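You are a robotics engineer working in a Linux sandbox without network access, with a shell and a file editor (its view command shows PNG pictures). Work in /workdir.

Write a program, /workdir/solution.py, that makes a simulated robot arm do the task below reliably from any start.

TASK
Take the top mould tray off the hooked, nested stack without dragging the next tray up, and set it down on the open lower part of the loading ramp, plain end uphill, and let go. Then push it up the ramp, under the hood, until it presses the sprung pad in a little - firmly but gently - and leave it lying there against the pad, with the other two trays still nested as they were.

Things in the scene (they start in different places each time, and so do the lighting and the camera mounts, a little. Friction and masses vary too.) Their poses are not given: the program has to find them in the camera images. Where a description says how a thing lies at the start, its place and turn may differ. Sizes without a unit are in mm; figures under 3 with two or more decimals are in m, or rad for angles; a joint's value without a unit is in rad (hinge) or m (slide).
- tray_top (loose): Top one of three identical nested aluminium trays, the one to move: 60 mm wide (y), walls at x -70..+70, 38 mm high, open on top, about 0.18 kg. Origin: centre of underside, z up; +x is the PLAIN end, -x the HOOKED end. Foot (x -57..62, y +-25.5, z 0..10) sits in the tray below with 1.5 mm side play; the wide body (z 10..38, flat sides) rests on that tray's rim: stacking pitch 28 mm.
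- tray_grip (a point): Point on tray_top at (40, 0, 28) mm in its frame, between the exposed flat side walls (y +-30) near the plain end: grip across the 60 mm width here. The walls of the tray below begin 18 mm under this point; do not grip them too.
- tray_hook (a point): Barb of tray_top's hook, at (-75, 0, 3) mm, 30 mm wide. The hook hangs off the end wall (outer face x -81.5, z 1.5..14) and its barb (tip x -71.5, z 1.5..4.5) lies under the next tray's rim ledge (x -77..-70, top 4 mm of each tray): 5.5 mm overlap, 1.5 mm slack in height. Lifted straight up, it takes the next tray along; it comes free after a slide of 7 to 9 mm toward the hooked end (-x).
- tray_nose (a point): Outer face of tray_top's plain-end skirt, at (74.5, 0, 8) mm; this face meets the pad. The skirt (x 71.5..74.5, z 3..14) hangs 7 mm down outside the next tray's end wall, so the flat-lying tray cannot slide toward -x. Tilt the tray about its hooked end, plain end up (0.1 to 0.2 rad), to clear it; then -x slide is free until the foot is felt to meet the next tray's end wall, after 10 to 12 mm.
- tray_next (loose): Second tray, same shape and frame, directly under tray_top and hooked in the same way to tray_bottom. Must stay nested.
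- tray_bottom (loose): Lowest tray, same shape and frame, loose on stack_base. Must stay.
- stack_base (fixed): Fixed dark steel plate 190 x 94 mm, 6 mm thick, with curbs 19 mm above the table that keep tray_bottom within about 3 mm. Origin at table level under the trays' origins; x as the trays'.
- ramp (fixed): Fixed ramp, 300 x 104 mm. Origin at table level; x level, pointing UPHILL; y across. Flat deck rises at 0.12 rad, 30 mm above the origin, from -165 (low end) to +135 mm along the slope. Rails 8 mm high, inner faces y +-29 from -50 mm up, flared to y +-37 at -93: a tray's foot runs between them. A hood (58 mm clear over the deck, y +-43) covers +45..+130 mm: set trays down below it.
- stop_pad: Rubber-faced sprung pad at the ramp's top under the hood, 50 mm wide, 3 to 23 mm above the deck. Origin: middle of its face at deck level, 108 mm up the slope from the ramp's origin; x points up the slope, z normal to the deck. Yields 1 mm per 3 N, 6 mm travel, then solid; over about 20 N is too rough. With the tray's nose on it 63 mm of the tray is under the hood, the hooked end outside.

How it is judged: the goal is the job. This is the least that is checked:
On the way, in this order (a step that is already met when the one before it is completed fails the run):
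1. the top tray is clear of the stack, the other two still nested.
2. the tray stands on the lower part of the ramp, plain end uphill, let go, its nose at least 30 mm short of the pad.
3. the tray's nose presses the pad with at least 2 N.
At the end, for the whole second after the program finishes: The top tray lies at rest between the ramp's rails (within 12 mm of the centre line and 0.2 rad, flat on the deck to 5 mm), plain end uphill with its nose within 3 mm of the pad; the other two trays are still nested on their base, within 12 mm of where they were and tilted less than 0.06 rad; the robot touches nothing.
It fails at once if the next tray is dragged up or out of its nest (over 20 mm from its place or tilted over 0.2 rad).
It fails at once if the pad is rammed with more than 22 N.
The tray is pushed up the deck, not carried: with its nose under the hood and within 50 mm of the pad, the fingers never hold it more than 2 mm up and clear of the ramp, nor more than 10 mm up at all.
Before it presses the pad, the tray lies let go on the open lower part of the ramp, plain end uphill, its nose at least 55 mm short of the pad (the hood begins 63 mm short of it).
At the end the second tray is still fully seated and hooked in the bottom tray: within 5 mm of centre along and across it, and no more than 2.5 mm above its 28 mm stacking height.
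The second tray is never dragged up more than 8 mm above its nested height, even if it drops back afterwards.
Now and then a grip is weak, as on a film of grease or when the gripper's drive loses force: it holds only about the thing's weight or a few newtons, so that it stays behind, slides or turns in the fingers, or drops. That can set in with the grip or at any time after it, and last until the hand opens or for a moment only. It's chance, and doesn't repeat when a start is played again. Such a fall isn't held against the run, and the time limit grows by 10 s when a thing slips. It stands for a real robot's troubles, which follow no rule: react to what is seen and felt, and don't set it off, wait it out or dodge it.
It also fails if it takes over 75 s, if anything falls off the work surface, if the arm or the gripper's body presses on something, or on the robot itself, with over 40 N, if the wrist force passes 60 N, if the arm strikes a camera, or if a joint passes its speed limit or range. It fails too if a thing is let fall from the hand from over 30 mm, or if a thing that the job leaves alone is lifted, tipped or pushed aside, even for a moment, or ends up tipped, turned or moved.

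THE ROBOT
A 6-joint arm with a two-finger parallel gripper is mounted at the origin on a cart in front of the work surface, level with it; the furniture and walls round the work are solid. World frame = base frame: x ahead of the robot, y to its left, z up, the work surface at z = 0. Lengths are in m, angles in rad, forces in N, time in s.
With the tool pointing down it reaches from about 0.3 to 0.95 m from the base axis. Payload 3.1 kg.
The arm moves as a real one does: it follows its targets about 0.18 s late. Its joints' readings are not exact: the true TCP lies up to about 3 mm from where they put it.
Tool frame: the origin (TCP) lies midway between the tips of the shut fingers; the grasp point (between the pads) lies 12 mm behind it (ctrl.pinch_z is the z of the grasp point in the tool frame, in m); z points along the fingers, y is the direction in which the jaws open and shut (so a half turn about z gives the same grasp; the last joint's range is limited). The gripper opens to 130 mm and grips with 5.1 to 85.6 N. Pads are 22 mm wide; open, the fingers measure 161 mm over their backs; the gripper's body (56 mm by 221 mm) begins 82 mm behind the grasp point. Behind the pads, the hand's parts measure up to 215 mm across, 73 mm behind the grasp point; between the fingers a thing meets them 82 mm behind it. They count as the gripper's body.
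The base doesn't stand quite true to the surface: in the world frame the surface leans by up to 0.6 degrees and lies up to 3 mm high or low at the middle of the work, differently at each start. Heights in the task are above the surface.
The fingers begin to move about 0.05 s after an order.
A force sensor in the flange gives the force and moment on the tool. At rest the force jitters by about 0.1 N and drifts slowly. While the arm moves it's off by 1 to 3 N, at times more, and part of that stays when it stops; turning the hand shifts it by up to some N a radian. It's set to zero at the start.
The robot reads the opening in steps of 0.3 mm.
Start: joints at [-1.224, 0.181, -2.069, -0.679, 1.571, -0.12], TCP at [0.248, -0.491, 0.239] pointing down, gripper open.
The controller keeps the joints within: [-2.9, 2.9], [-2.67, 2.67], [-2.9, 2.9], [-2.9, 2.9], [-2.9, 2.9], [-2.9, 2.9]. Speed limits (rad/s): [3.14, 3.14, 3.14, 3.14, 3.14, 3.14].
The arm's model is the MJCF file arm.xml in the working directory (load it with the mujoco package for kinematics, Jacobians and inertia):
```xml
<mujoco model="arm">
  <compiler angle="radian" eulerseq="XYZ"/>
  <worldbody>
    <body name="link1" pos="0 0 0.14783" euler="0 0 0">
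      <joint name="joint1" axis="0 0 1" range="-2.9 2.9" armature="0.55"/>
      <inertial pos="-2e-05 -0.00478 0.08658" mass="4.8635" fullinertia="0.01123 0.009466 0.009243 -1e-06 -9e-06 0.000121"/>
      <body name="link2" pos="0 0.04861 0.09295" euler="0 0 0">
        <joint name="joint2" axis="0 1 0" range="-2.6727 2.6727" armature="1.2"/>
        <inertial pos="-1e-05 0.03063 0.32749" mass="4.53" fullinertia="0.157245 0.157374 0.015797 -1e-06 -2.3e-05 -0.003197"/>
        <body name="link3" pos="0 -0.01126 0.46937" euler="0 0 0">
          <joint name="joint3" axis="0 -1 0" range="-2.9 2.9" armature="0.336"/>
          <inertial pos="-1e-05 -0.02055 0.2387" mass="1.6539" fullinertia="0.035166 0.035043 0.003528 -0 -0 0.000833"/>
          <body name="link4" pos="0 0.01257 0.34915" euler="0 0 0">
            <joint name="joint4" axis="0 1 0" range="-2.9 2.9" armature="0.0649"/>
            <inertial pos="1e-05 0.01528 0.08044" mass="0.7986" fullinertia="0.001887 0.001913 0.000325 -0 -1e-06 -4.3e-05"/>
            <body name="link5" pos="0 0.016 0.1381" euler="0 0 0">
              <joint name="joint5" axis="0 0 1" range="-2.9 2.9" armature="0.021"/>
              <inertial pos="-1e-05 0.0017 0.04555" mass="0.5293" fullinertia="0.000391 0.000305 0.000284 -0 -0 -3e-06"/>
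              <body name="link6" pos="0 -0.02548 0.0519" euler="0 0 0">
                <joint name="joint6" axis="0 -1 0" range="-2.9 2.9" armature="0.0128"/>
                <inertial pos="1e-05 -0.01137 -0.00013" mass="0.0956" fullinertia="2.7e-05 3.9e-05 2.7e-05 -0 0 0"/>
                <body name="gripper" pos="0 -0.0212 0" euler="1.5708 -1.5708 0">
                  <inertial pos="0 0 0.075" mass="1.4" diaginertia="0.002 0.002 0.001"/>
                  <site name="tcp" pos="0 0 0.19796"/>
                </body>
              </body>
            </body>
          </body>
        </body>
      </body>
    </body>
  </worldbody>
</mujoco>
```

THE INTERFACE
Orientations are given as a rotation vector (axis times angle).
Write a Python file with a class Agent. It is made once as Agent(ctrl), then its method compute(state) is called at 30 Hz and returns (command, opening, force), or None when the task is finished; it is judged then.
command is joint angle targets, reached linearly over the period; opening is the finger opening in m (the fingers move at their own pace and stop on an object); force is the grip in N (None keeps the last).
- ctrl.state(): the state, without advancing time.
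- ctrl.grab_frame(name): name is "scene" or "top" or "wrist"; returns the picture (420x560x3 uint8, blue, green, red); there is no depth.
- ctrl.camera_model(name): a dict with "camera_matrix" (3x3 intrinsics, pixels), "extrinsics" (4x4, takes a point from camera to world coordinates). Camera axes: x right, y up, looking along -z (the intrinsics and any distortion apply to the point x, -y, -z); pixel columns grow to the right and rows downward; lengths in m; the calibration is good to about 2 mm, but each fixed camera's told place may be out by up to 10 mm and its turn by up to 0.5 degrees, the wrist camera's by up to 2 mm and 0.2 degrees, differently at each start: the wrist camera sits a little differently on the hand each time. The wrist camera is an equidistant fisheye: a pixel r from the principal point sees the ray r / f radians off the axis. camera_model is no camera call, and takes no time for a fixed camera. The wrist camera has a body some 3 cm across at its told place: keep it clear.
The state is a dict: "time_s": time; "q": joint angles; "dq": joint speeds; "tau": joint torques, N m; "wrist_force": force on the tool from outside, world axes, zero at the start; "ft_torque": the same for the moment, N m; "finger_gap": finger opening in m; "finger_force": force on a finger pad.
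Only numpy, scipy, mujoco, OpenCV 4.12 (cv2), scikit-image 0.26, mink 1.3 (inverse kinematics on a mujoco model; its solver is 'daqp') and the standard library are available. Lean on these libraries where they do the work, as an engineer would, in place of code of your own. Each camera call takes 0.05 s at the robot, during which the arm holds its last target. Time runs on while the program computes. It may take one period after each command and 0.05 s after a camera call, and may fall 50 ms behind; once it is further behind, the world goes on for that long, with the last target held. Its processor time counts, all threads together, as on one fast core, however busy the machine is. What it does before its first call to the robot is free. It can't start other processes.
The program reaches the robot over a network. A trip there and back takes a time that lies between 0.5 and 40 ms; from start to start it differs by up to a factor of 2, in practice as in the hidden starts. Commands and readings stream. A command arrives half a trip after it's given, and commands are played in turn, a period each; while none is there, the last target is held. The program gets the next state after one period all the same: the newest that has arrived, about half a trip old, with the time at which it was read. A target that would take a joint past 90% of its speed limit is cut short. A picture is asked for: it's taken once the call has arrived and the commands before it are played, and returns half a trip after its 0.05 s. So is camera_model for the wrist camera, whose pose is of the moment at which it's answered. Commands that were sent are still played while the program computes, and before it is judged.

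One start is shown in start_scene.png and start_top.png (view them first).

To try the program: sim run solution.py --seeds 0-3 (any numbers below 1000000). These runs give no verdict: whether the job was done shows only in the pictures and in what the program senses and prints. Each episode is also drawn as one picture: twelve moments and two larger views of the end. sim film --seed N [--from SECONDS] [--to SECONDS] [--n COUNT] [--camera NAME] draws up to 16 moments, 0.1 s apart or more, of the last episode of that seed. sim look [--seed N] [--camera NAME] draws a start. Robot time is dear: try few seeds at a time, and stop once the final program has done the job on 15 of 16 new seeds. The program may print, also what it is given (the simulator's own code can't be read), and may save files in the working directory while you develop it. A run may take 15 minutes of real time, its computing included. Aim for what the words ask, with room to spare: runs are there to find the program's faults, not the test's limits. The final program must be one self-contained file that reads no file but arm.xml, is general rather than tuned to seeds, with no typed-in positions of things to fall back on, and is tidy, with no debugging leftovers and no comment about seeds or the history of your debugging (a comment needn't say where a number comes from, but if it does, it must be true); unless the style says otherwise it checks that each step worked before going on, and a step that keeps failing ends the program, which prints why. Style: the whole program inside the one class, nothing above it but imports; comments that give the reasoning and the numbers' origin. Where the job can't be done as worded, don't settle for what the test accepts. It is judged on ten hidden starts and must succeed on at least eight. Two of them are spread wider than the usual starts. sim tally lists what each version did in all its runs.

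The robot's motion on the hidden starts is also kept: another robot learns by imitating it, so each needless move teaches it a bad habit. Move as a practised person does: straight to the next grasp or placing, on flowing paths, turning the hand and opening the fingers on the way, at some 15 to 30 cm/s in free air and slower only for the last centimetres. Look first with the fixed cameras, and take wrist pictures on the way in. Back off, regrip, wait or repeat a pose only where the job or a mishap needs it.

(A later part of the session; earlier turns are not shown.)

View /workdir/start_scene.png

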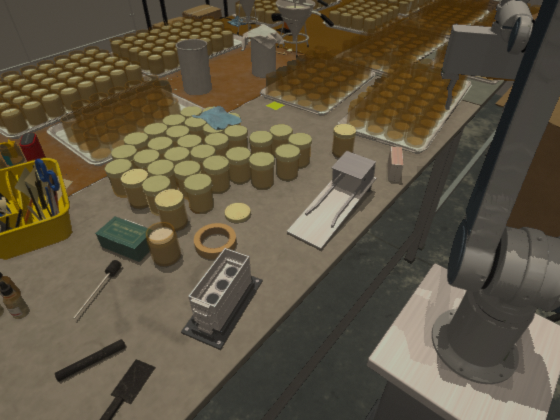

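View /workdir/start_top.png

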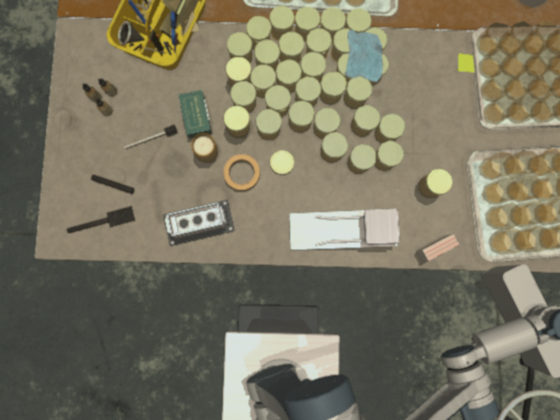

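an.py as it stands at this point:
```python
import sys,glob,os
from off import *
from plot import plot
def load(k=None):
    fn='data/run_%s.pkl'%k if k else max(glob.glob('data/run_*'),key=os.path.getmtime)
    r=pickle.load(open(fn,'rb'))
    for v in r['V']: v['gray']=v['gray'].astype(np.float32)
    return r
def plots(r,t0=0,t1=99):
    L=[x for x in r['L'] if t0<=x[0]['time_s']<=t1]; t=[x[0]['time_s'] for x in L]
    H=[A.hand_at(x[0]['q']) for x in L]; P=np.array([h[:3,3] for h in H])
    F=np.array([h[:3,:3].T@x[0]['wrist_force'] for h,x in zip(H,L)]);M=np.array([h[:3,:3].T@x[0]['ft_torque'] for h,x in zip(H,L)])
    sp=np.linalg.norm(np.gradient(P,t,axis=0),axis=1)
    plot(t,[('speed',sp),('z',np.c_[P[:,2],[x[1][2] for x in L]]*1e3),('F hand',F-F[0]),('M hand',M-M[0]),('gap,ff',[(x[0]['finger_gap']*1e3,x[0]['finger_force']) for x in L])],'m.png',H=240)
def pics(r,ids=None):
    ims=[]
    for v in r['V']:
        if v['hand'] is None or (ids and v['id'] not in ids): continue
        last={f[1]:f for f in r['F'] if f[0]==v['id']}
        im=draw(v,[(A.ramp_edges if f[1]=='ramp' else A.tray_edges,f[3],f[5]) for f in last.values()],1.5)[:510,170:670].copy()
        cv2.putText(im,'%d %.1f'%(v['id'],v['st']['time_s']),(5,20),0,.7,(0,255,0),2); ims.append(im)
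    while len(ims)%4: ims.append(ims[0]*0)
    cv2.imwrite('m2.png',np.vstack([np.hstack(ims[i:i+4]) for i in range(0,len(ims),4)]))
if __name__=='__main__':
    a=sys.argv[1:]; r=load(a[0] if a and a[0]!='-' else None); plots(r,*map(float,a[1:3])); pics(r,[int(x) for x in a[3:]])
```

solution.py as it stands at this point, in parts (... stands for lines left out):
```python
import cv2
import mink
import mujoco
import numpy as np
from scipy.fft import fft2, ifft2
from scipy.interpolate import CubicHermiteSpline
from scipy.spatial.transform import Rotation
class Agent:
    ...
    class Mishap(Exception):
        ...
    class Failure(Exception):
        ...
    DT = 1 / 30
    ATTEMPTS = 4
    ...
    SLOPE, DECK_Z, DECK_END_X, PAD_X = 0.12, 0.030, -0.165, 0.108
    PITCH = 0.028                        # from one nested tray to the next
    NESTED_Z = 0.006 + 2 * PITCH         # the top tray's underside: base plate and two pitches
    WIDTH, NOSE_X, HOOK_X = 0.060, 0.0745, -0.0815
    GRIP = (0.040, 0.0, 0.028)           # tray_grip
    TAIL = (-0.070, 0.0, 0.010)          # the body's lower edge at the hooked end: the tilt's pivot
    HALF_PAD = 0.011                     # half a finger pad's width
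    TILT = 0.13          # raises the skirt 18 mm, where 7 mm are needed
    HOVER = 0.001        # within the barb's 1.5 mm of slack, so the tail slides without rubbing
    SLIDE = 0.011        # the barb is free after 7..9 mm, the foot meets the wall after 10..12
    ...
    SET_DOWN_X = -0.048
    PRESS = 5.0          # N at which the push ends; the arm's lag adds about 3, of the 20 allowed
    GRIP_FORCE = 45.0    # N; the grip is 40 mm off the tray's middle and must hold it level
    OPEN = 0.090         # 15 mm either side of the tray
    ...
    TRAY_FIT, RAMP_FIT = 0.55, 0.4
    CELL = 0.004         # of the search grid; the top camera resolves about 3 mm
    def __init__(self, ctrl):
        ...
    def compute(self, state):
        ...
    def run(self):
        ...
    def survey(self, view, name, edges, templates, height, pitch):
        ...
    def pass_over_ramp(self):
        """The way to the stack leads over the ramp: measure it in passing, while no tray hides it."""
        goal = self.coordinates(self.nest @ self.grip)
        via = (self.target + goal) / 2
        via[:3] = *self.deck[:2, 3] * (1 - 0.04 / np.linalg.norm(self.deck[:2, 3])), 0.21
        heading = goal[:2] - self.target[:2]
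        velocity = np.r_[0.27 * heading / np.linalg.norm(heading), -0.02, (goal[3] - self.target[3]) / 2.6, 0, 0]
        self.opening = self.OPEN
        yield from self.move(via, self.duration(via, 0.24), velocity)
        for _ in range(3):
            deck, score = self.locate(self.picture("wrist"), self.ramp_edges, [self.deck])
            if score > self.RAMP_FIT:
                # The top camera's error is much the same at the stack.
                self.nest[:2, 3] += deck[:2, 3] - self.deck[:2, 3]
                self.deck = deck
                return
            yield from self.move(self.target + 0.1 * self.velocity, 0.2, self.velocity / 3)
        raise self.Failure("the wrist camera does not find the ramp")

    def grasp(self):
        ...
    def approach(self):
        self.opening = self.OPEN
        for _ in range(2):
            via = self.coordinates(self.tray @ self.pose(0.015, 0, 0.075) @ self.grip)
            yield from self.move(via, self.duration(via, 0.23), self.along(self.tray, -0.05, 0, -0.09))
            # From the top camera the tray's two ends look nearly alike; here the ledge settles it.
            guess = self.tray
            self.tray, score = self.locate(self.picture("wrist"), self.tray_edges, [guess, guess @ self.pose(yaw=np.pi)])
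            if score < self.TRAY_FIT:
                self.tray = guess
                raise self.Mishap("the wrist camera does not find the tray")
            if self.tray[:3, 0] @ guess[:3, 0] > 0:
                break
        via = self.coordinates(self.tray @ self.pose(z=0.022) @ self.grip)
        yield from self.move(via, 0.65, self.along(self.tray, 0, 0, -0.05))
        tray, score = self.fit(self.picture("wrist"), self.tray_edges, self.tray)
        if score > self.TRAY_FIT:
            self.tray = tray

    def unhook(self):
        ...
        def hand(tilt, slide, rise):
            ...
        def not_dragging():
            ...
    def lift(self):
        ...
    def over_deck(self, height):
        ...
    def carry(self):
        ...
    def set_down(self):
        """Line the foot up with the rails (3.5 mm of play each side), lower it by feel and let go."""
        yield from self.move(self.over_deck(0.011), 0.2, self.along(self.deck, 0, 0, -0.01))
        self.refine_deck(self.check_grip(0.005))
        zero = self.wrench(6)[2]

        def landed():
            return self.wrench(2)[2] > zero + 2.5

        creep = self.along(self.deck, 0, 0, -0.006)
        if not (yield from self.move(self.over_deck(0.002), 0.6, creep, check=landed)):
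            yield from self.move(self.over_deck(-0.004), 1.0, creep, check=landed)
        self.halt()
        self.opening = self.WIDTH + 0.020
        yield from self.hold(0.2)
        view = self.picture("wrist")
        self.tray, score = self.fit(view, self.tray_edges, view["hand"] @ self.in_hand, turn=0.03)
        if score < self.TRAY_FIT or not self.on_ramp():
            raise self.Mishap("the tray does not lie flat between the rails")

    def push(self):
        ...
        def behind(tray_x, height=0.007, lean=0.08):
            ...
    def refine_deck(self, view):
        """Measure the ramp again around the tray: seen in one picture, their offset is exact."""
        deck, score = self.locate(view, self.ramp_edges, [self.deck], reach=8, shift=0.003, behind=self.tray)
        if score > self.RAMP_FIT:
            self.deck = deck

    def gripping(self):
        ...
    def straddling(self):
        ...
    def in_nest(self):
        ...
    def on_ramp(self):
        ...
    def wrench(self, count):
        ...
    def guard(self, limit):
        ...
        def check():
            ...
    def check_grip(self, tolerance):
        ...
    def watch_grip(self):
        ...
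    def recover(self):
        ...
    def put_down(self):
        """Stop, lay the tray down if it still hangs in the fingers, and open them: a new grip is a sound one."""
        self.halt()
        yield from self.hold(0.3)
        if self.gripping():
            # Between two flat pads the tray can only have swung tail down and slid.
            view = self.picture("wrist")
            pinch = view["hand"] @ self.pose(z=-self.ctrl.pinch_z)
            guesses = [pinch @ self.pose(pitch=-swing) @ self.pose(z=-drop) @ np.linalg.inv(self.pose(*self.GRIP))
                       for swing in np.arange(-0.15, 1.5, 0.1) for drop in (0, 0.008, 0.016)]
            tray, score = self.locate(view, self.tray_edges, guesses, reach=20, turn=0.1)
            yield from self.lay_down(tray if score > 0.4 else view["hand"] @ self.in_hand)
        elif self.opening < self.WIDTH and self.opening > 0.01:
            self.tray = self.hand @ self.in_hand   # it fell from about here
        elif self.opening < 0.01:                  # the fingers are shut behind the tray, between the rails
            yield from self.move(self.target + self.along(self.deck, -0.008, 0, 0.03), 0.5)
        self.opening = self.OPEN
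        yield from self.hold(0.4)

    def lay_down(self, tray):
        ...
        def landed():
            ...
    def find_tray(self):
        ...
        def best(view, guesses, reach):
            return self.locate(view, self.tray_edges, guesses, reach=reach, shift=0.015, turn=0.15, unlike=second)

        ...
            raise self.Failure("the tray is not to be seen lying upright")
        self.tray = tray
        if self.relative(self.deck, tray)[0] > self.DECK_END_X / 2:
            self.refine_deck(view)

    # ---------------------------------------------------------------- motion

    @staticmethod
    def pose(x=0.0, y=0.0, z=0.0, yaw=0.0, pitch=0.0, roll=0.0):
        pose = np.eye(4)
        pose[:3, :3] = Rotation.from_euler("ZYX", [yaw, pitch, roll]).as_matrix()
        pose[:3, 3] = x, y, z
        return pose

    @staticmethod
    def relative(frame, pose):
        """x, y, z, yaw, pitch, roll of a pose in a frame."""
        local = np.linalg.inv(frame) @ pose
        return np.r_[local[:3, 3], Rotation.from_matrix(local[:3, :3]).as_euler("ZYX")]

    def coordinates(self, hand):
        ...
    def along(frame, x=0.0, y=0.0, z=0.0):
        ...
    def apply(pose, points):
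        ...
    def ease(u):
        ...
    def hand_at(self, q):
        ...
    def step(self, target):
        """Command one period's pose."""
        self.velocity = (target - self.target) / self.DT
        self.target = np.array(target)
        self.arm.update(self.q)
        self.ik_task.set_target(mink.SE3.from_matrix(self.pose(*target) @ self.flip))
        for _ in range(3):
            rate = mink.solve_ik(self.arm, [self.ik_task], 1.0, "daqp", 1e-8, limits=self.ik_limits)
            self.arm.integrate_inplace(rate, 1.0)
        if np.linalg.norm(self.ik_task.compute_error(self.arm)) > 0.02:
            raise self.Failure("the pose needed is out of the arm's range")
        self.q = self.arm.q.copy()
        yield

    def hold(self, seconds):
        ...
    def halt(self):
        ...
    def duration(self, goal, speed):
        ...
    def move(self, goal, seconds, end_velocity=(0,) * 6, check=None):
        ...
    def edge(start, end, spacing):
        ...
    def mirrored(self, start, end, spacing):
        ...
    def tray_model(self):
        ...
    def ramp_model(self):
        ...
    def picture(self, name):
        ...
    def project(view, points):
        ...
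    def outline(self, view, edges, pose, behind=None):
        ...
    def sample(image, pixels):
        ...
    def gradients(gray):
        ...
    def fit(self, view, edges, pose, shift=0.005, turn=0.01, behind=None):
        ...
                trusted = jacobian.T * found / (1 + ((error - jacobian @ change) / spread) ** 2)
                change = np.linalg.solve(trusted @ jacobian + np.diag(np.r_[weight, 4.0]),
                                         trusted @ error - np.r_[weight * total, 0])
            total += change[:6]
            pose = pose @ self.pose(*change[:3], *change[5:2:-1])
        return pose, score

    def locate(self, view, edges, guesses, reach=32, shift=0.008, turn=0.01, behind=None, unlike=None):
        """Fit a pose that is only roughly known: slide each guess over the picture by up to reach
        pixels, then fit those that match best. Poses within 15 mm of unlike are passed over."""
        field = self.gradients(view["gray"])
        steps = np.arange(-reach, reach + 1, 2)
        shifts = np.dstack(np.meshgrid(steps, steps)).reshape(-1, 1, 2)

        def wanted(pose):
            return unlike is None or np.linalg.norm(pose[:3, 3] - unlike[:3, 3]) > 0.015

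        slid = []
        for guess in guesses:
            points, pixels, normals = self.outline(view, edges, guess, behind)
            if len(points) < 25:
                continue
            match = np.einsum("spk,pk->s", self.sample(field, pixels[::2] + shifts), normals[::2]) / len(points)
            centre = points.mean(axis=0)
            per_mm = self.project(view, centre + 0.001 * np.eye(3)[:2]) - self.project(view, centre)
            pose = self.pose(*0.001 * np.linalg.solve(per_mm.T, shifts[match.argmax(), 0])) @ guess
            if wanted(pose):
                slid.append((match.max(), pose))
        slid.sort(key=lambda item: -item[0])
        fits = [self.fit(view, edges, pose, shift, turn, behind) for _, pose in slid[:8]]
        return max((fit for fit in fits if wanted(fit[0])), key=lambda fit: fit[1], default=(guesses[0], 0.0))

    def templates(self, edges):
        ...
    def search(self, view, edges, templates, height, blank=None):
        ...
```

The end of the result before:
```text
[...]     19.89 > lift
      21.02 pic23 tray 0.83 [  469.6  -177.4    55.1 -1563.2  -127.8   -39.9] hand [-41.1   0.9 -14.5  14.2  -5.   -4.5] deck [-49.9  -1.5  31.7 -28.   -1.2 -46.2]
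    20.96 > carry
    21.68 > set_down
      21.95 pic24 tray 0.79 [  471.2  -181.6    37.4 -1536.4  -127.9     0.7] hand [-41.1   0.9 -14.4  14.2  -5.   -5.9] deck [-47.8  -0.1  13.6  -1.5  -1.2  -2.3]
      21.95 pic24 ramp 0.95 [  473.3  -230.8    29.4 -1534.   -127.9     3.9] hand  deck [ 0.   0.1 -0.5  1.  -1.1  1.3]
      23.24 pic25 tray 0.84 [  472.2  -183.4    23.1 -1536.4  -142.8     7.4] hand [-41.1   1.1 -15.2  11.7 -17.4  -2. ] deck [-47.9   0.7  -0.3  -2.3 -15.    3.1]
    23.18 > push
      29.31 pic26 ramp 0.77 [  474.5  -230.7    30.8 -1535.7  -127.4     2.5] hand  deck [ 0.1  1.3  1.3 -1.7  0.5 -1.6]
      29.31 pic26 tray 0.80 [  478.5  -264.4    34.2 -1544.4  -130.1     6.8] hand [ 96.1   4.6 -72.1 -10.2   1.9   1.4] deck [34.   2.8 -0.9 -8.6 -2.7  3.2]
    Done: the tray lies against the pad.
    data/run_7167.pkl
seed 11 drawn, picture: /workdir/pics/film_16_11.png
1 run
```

```bash
cd /workdir; cat > t3.py <<'E'
from an import *
r=load('7167'); ims=[]
for i in (0,1,3,17):
    fs=[f for f in r['F'] if f[0]==i and f[1]=='ramp']; f=max(fs,key=lambda f:f[4]) if i==0 else fs[-1]
    print(i,[(round(float(f[4]),2),co(f[3])) for f in fs]); ims.append(draw(r['V'][i],[(A.ramp_edges,f[3],f[5])],1.8))
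cv2.imwrite('m.png',np.vstack([np.hstack(ims[:2]),np.hstack(ims[2:])]))
for i in (1,2,3): T,s=A.locate(r['V'][i],A.ramp_edges,[r['deck']]); print(s,co(T))
E
python t3.py
```

View /workdir/m.png

```text
0 [(0.66, array([  456. ,  -228.8,    26.8, -1549. ,  -122.9,    -4.4])), (0.49, array([ 452.2, -212.8,   33. , 1647. , -116.9,   -9. ])), (0.66, array([  456.3,  -228.8,    26.6, -1546.1,  -122.3,     4.4])), (0.48, array([ 451.9, -212.7,   33. , 1651.4, -117.4,    0.1])), (0.51, array([ 452.2, -212.2,   34.1, 1643. , -114.6,  -17.8])), (0.71, array([  449.8,  -228.5,    29. , -1590.7,  -120.8,    -2.5]))]
1 [(0.38, array([  465.5,  -224.2,    29.3, -1548.4,  -120.8,    -2.1])), (0.38, array([  465.5,  -224.2,    29.3, -1548.4,  -120.8,    -2.1]))]
3 [(0.41, array([  466.2,  -230.2,    26.2, -1566.3,  -121.3,    -1.4])), (0.41, array([  466.2,  -230.2,    26.2, -1566.3,  -121.3,    -1.4]))]
17 [(0.9, array([  473.4,  -231.1,    28.2, -1533.5,  -122.9,    -2.5])), (0.9, array([  473.4,  -231.1,    28.2, -1533.5,  -122.9,    -2.5]))]
0.6178010471204188 [  471.1  -223.9    33.6 -1512.   -133.2     4.9]
0.6335078534031413 [  471.6  -226.9    27.1 -1525.3  -134.5     2.8]
0.6368421052631579 [  471.3  -229.8    26.5 -1533.2  -132.7     3.6]
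```

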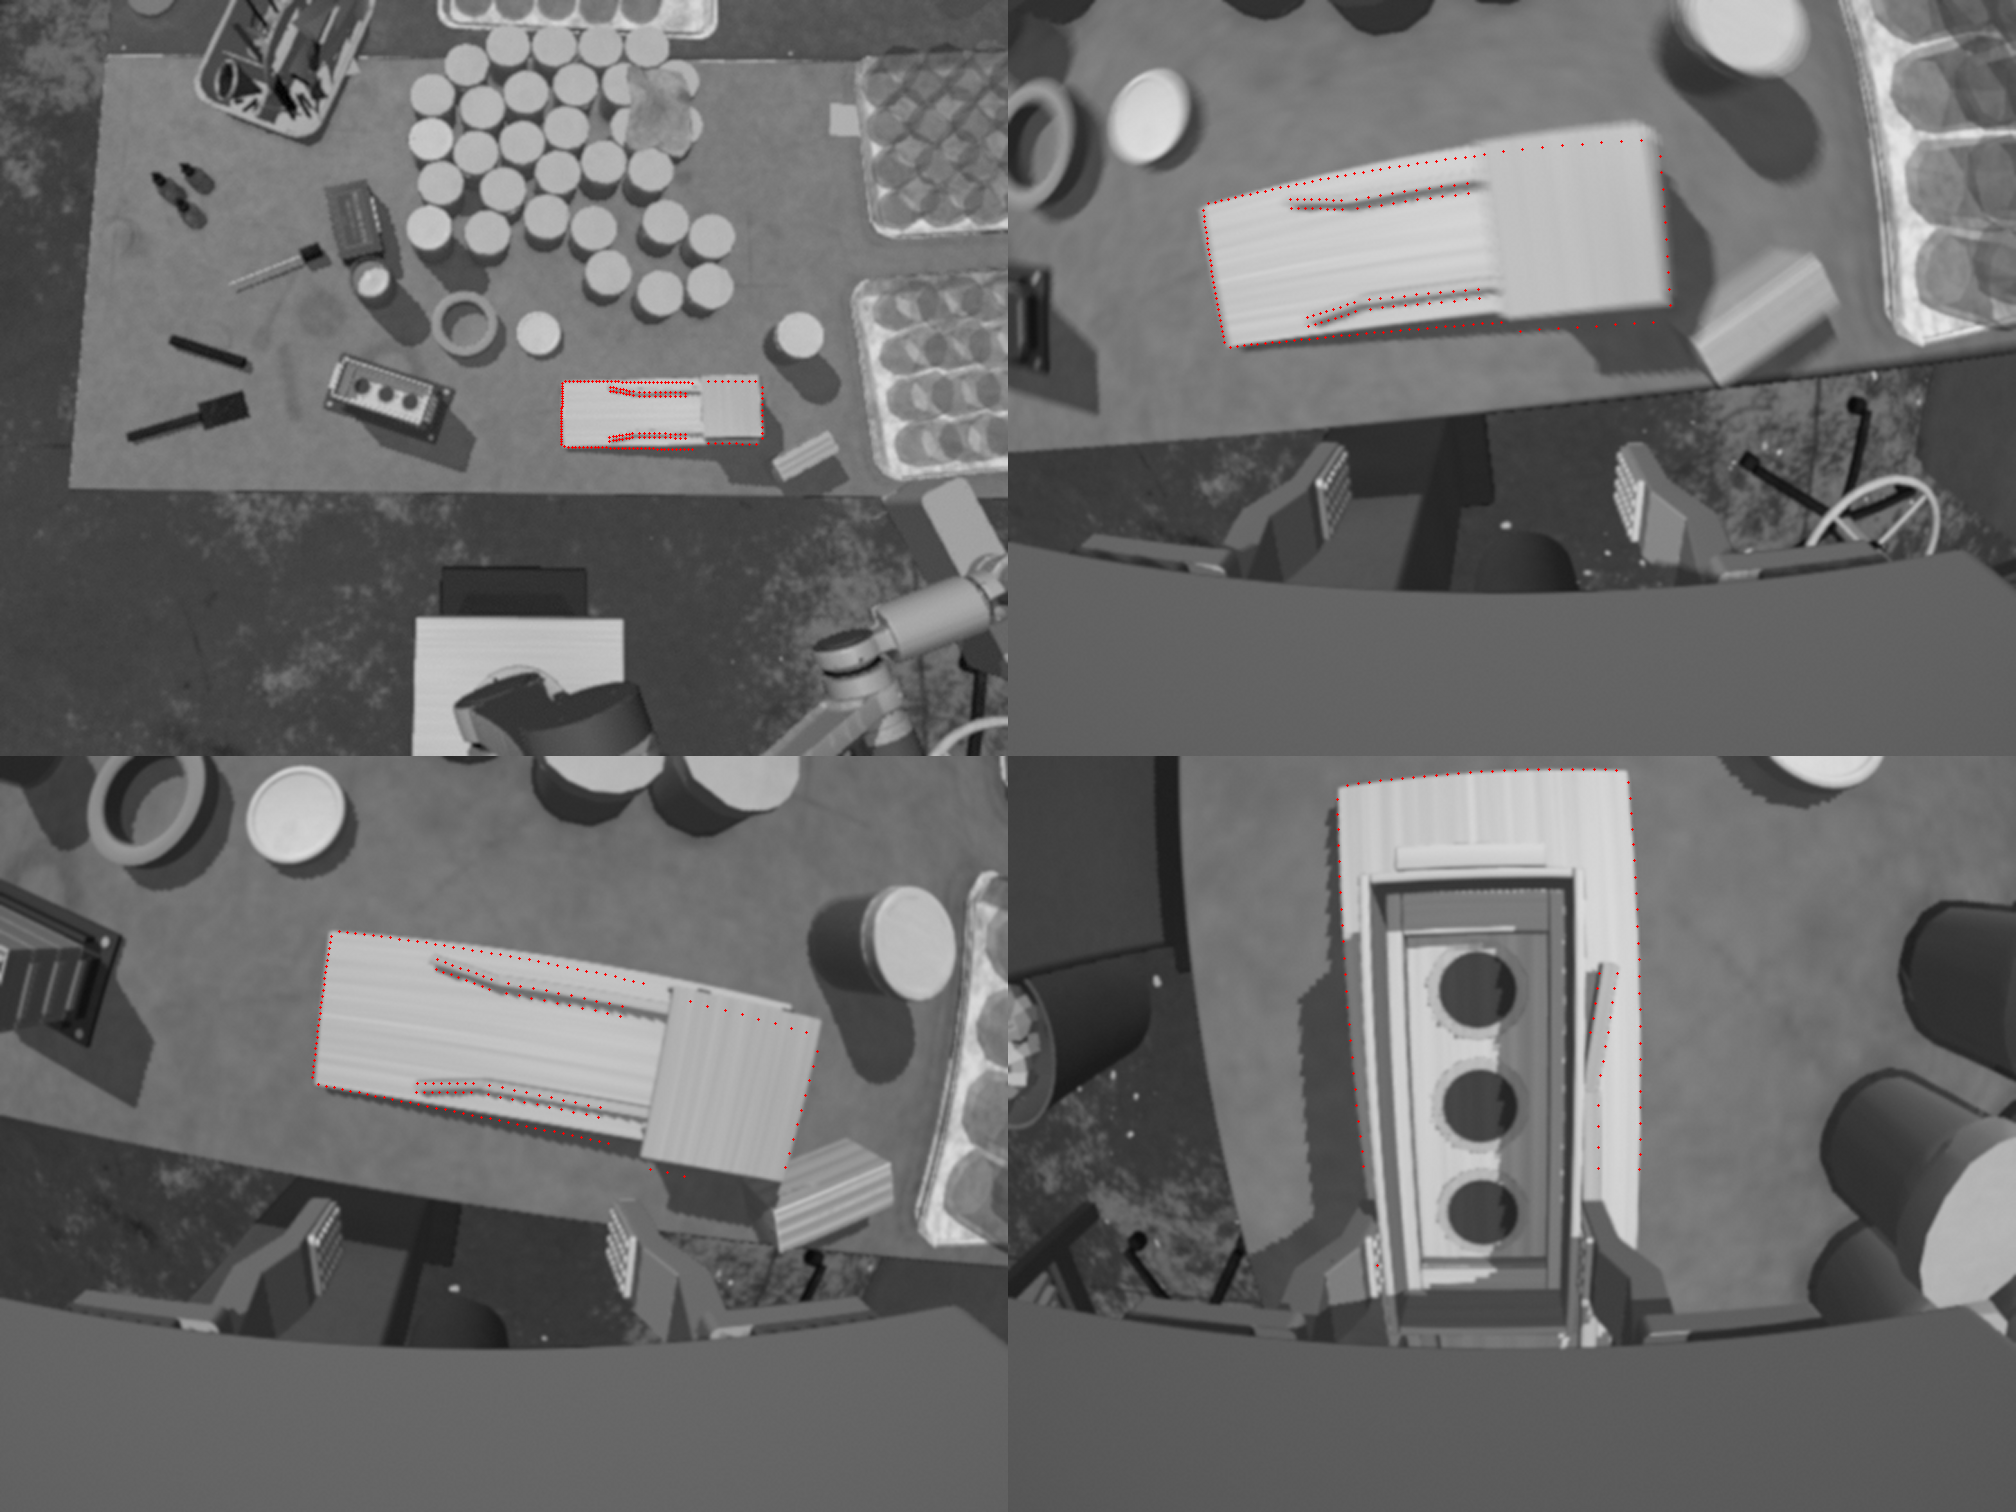

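```bash
cd /workdir; python - <<'E'
s=open('solution.py').read()
def rep(a,b):
    global s
    assert s.count(a)==1,(s.count(a),a); s=s.replace(a,b)
rep('''        for _ in range(3):
            deck, score = self.locate(self.picture("wrist"), self.ramp_edges, [self.deck])
''','''        guesses = [self.turned(self.deck, yaw) for yaw in np.arange(-3, 4) * 0.03]
        for _ in range(3):
            deck, score = self.locate(self.picture("wrist"), self.ramp_edges, guesses)
''')
rep('''            self.tray, score = self.locate(self.picture("wrist"), self.tray_edges, [guess, guess @ self.pose(yaw=np.pi)])
''','''            guesses = [guess @ self.pose(yaw=half + yaw) for half in (0, np.pi) for yaw in (-0.07, 0, 0.07)]
            self.tray, score = self.locate(self.picture("wrist"), self.tray_edges, guesses)
''')
rep('''    @staticmethod
    def relative(''','''    def turned(self, pose, yaw):
        """A pose turned on the spot about the vertical."""
        return self.pose(*self.relative(np.eye(4), pose) + [0, 0, 0, yaw, 0, 0])

    @staticmethod
    def relative(''')
rep("turn=0.01, behind=None, unlike=None):","turn=0.01, behind=None, unlike=None, tries=3):")
rep("slid[:8]","slid[:tries]")
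rep("turn=0.15, unlike=second)","turn=0.15, unlike=second, tries=10)")
rep("guesses, reach=20, turn=0.1)","guesses, reach=20, turn=0.1, tries=8)")
rep('''        deck, score = self.locate(view, self.ramp_edges, [self.deck], reach=8, shift=0.003, behind=self.tray)
''','''        guesses = [self.turned(self.deck, yaw) for yaw in (-0.025, 0, 0.025)]
        deck, score = self.locate(view, self.ramp_edges, guesses, reach=14, shift=0.003, behind=self.tray)
''')
rep('''        self.refine_deck(self.check_grip(0.005))
''','''        self.refine_deck(self.check_grip(0.005))
        miss = self.over_deck(0.011) - self.target
        if abs(miss[:3] @ self.deck[:3, 1]) + 0.1 * abs(miss[3]) > 0.0035:   # too much to mend on the way down
            yield from self.move(self.over_deck(0.011), 0.4)
''')
open('solution.py','w').write(s)
E
cat > t4.py <<'E'
from an import *
rng=np.random.default_rng(0)
for fn in sorted(glob.glob('data/run_*')):
    r=load(fn[9:-4]); F=r['F']
    top=[max([f for f in F if f[0]==0 and f[1]==n],key=lambda f:f[4]) for n in ('ramp','tray')]
    flip=[max([f[4] for f in F if f[0]==0 and f[1]==t[1] and f[3][:3,0]@t[3][:3,0]<0]+[0]) for t in top]
    out=[];sc=[]
    for k in range(12):
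        g=A.turned(A.pose(*rng.uniform(-.022,.022,2),rng.uniform(-.006,.006))@r['deck'],rng.uniform(-.08,.08))
        t=time.process_time(); T,s=A.locate(r['V'][1],A.ramp_edges,[A.turned(g,y) for y in np.arange(-3,4)*.03]); dt=time.process_time()-t
        out.append(A.relative(r['deck'],T)[:4]*1e3);sc.append(s)
    i=[f for f in F if f[0]>0 and f[1]=='tray'][0][0]; T0=[f for f in F if f[0]==i][-1][3]; o2=[];s2=[]
    for k in range(12):
        g=A.pose(*rng.uniform(-.02,.02,2),rng.uniform(-.006,.006))@T0@A.pose(yaw=rng.uniform(-.1,.1)+np.pi*(k%2))
        T,s=A.locate(r['V'][i],A.tray_edges,[g@A.pose(yaw=h+y) for h in (0,np.pi) for y in (-.07,0,.07)]); o2.append(A.relative(T0,T)[:4]*1e3);s2.append(s)
    print(fn[9:-4],'top %.2f/%.2f %.2f/%.2f'%(top[0][4],flip[0],top[1][4],flip[1]),'ramp',np.abs(out).max(0),'%.2f %.0fms'%(min(sc),dt*1e3),'tray',np.abs(o2).max(0),'%.2f'%min(s2))
r=load('7626'); print([(round(x[0]['time_s'],2),round(x[0]['finger_force'])) for x in r['L'] if 12.9<x[0]['time_s']<14.2])
E
python t4.py
```

```text
7167 top 0.71/0.51 0.87/0.73 ramp [ 6.9  8.7  4.  23.7] 0.39 53ms tray [0.  0.1 0.1 0.3] 0.86
7364 top 0.92/0.71 0.75/0.63 ramp [0.7 3.  1.6 0.5] 0.79 55ms tray [0.  0.  0.  0.1] 0.96
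7376 top 0.86/0.64 0.72/0.61 ramp [2.9 0.2 4.  1. ] 0.66 47ms tray [0.  0.  0.1 0.1] 0.93
7488 top 0.92/0.59 0.74/0.58 ramp [0.7 2.  2.2 1.1] 0.82 40ms tray [0.  0.1 0.  0.1] 0.96
7489 top 0.92/0.64 0.81/0.25 ramp [1.7 2.9 2.7 4.2] 0.53 50ms tray [0.  0.  0.  0.3] 0.99
7536 top 0.84/0.59 0.78/0.66 ramp [1.7 2.2 2.4 3. ] 0.62 59ms tray [0.  0.1 0.  0.2] 1.00
7558 top 0.73/0.62 0.81/0.69 ramp [0.2 2.1 2.6 5. ] 0.65 48ms tray [0.  0.  0.  0.4] 0.99
7584 top 0.81/0.64 0.82/0.72 ramp [1.3 3.  0.4 3.3] 0.76 52ms tray [0.  0.  0.  0.2] 0.99
7618 top 0.92/0.73 0.84/0.69 ramp [2.6 1.1 2.1 2.9] 0.61 60ms tray [0.  0.  0.  0.1] 0.99
7626 top 0.88/0.64 0.83/0.32 ramp [0.4 1.9 2.2 8.8] 0.69 62ms tray [0.  0.  0.  0.2] 0.93
7658 top 0.97/0.64 0.76/0.58 ramp [0.9 3.1 1.9 1.9] 0.77 57ms tray [0.  0.  0.  0.1] 1.00
7692 top 0.95/0.74 0.74/0.66 ramp [1.9 1.8 1.2 2.2] 0.79 62ms tray [0.  0.1 0.  0.1] 0.94
slipA top 0.92/0.73 0.84/0.69 ramp [2.6 1.1 2.1 2.9] 0.61 56ms tray [0.  0.  0.  0.1] 0.99
[(12.93, 45), (12.97, 45), (13.0, 45), (13.03, 45), (13.07, 45), (13.1, 45), (13.13, 45), (13.17, 45), (13.2, 45), (13.3, 45), (13.33, 45), (13.37, 45), (13.4, 45), (13.43, 45), (13.47, 45), (13.57, 45), (13.6, 45), (13.63, 45), (13.67, 45), (13.7, 45), (13.73, 45), (13.83, 45), (13.87, 45), (13.9, 45), (13.93, 45), (13.97, 45), (14.0, 45), (14.03, 45), (14.07, 45), (14.1, 45), (14.13, 45), (14.17, 45)]
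```

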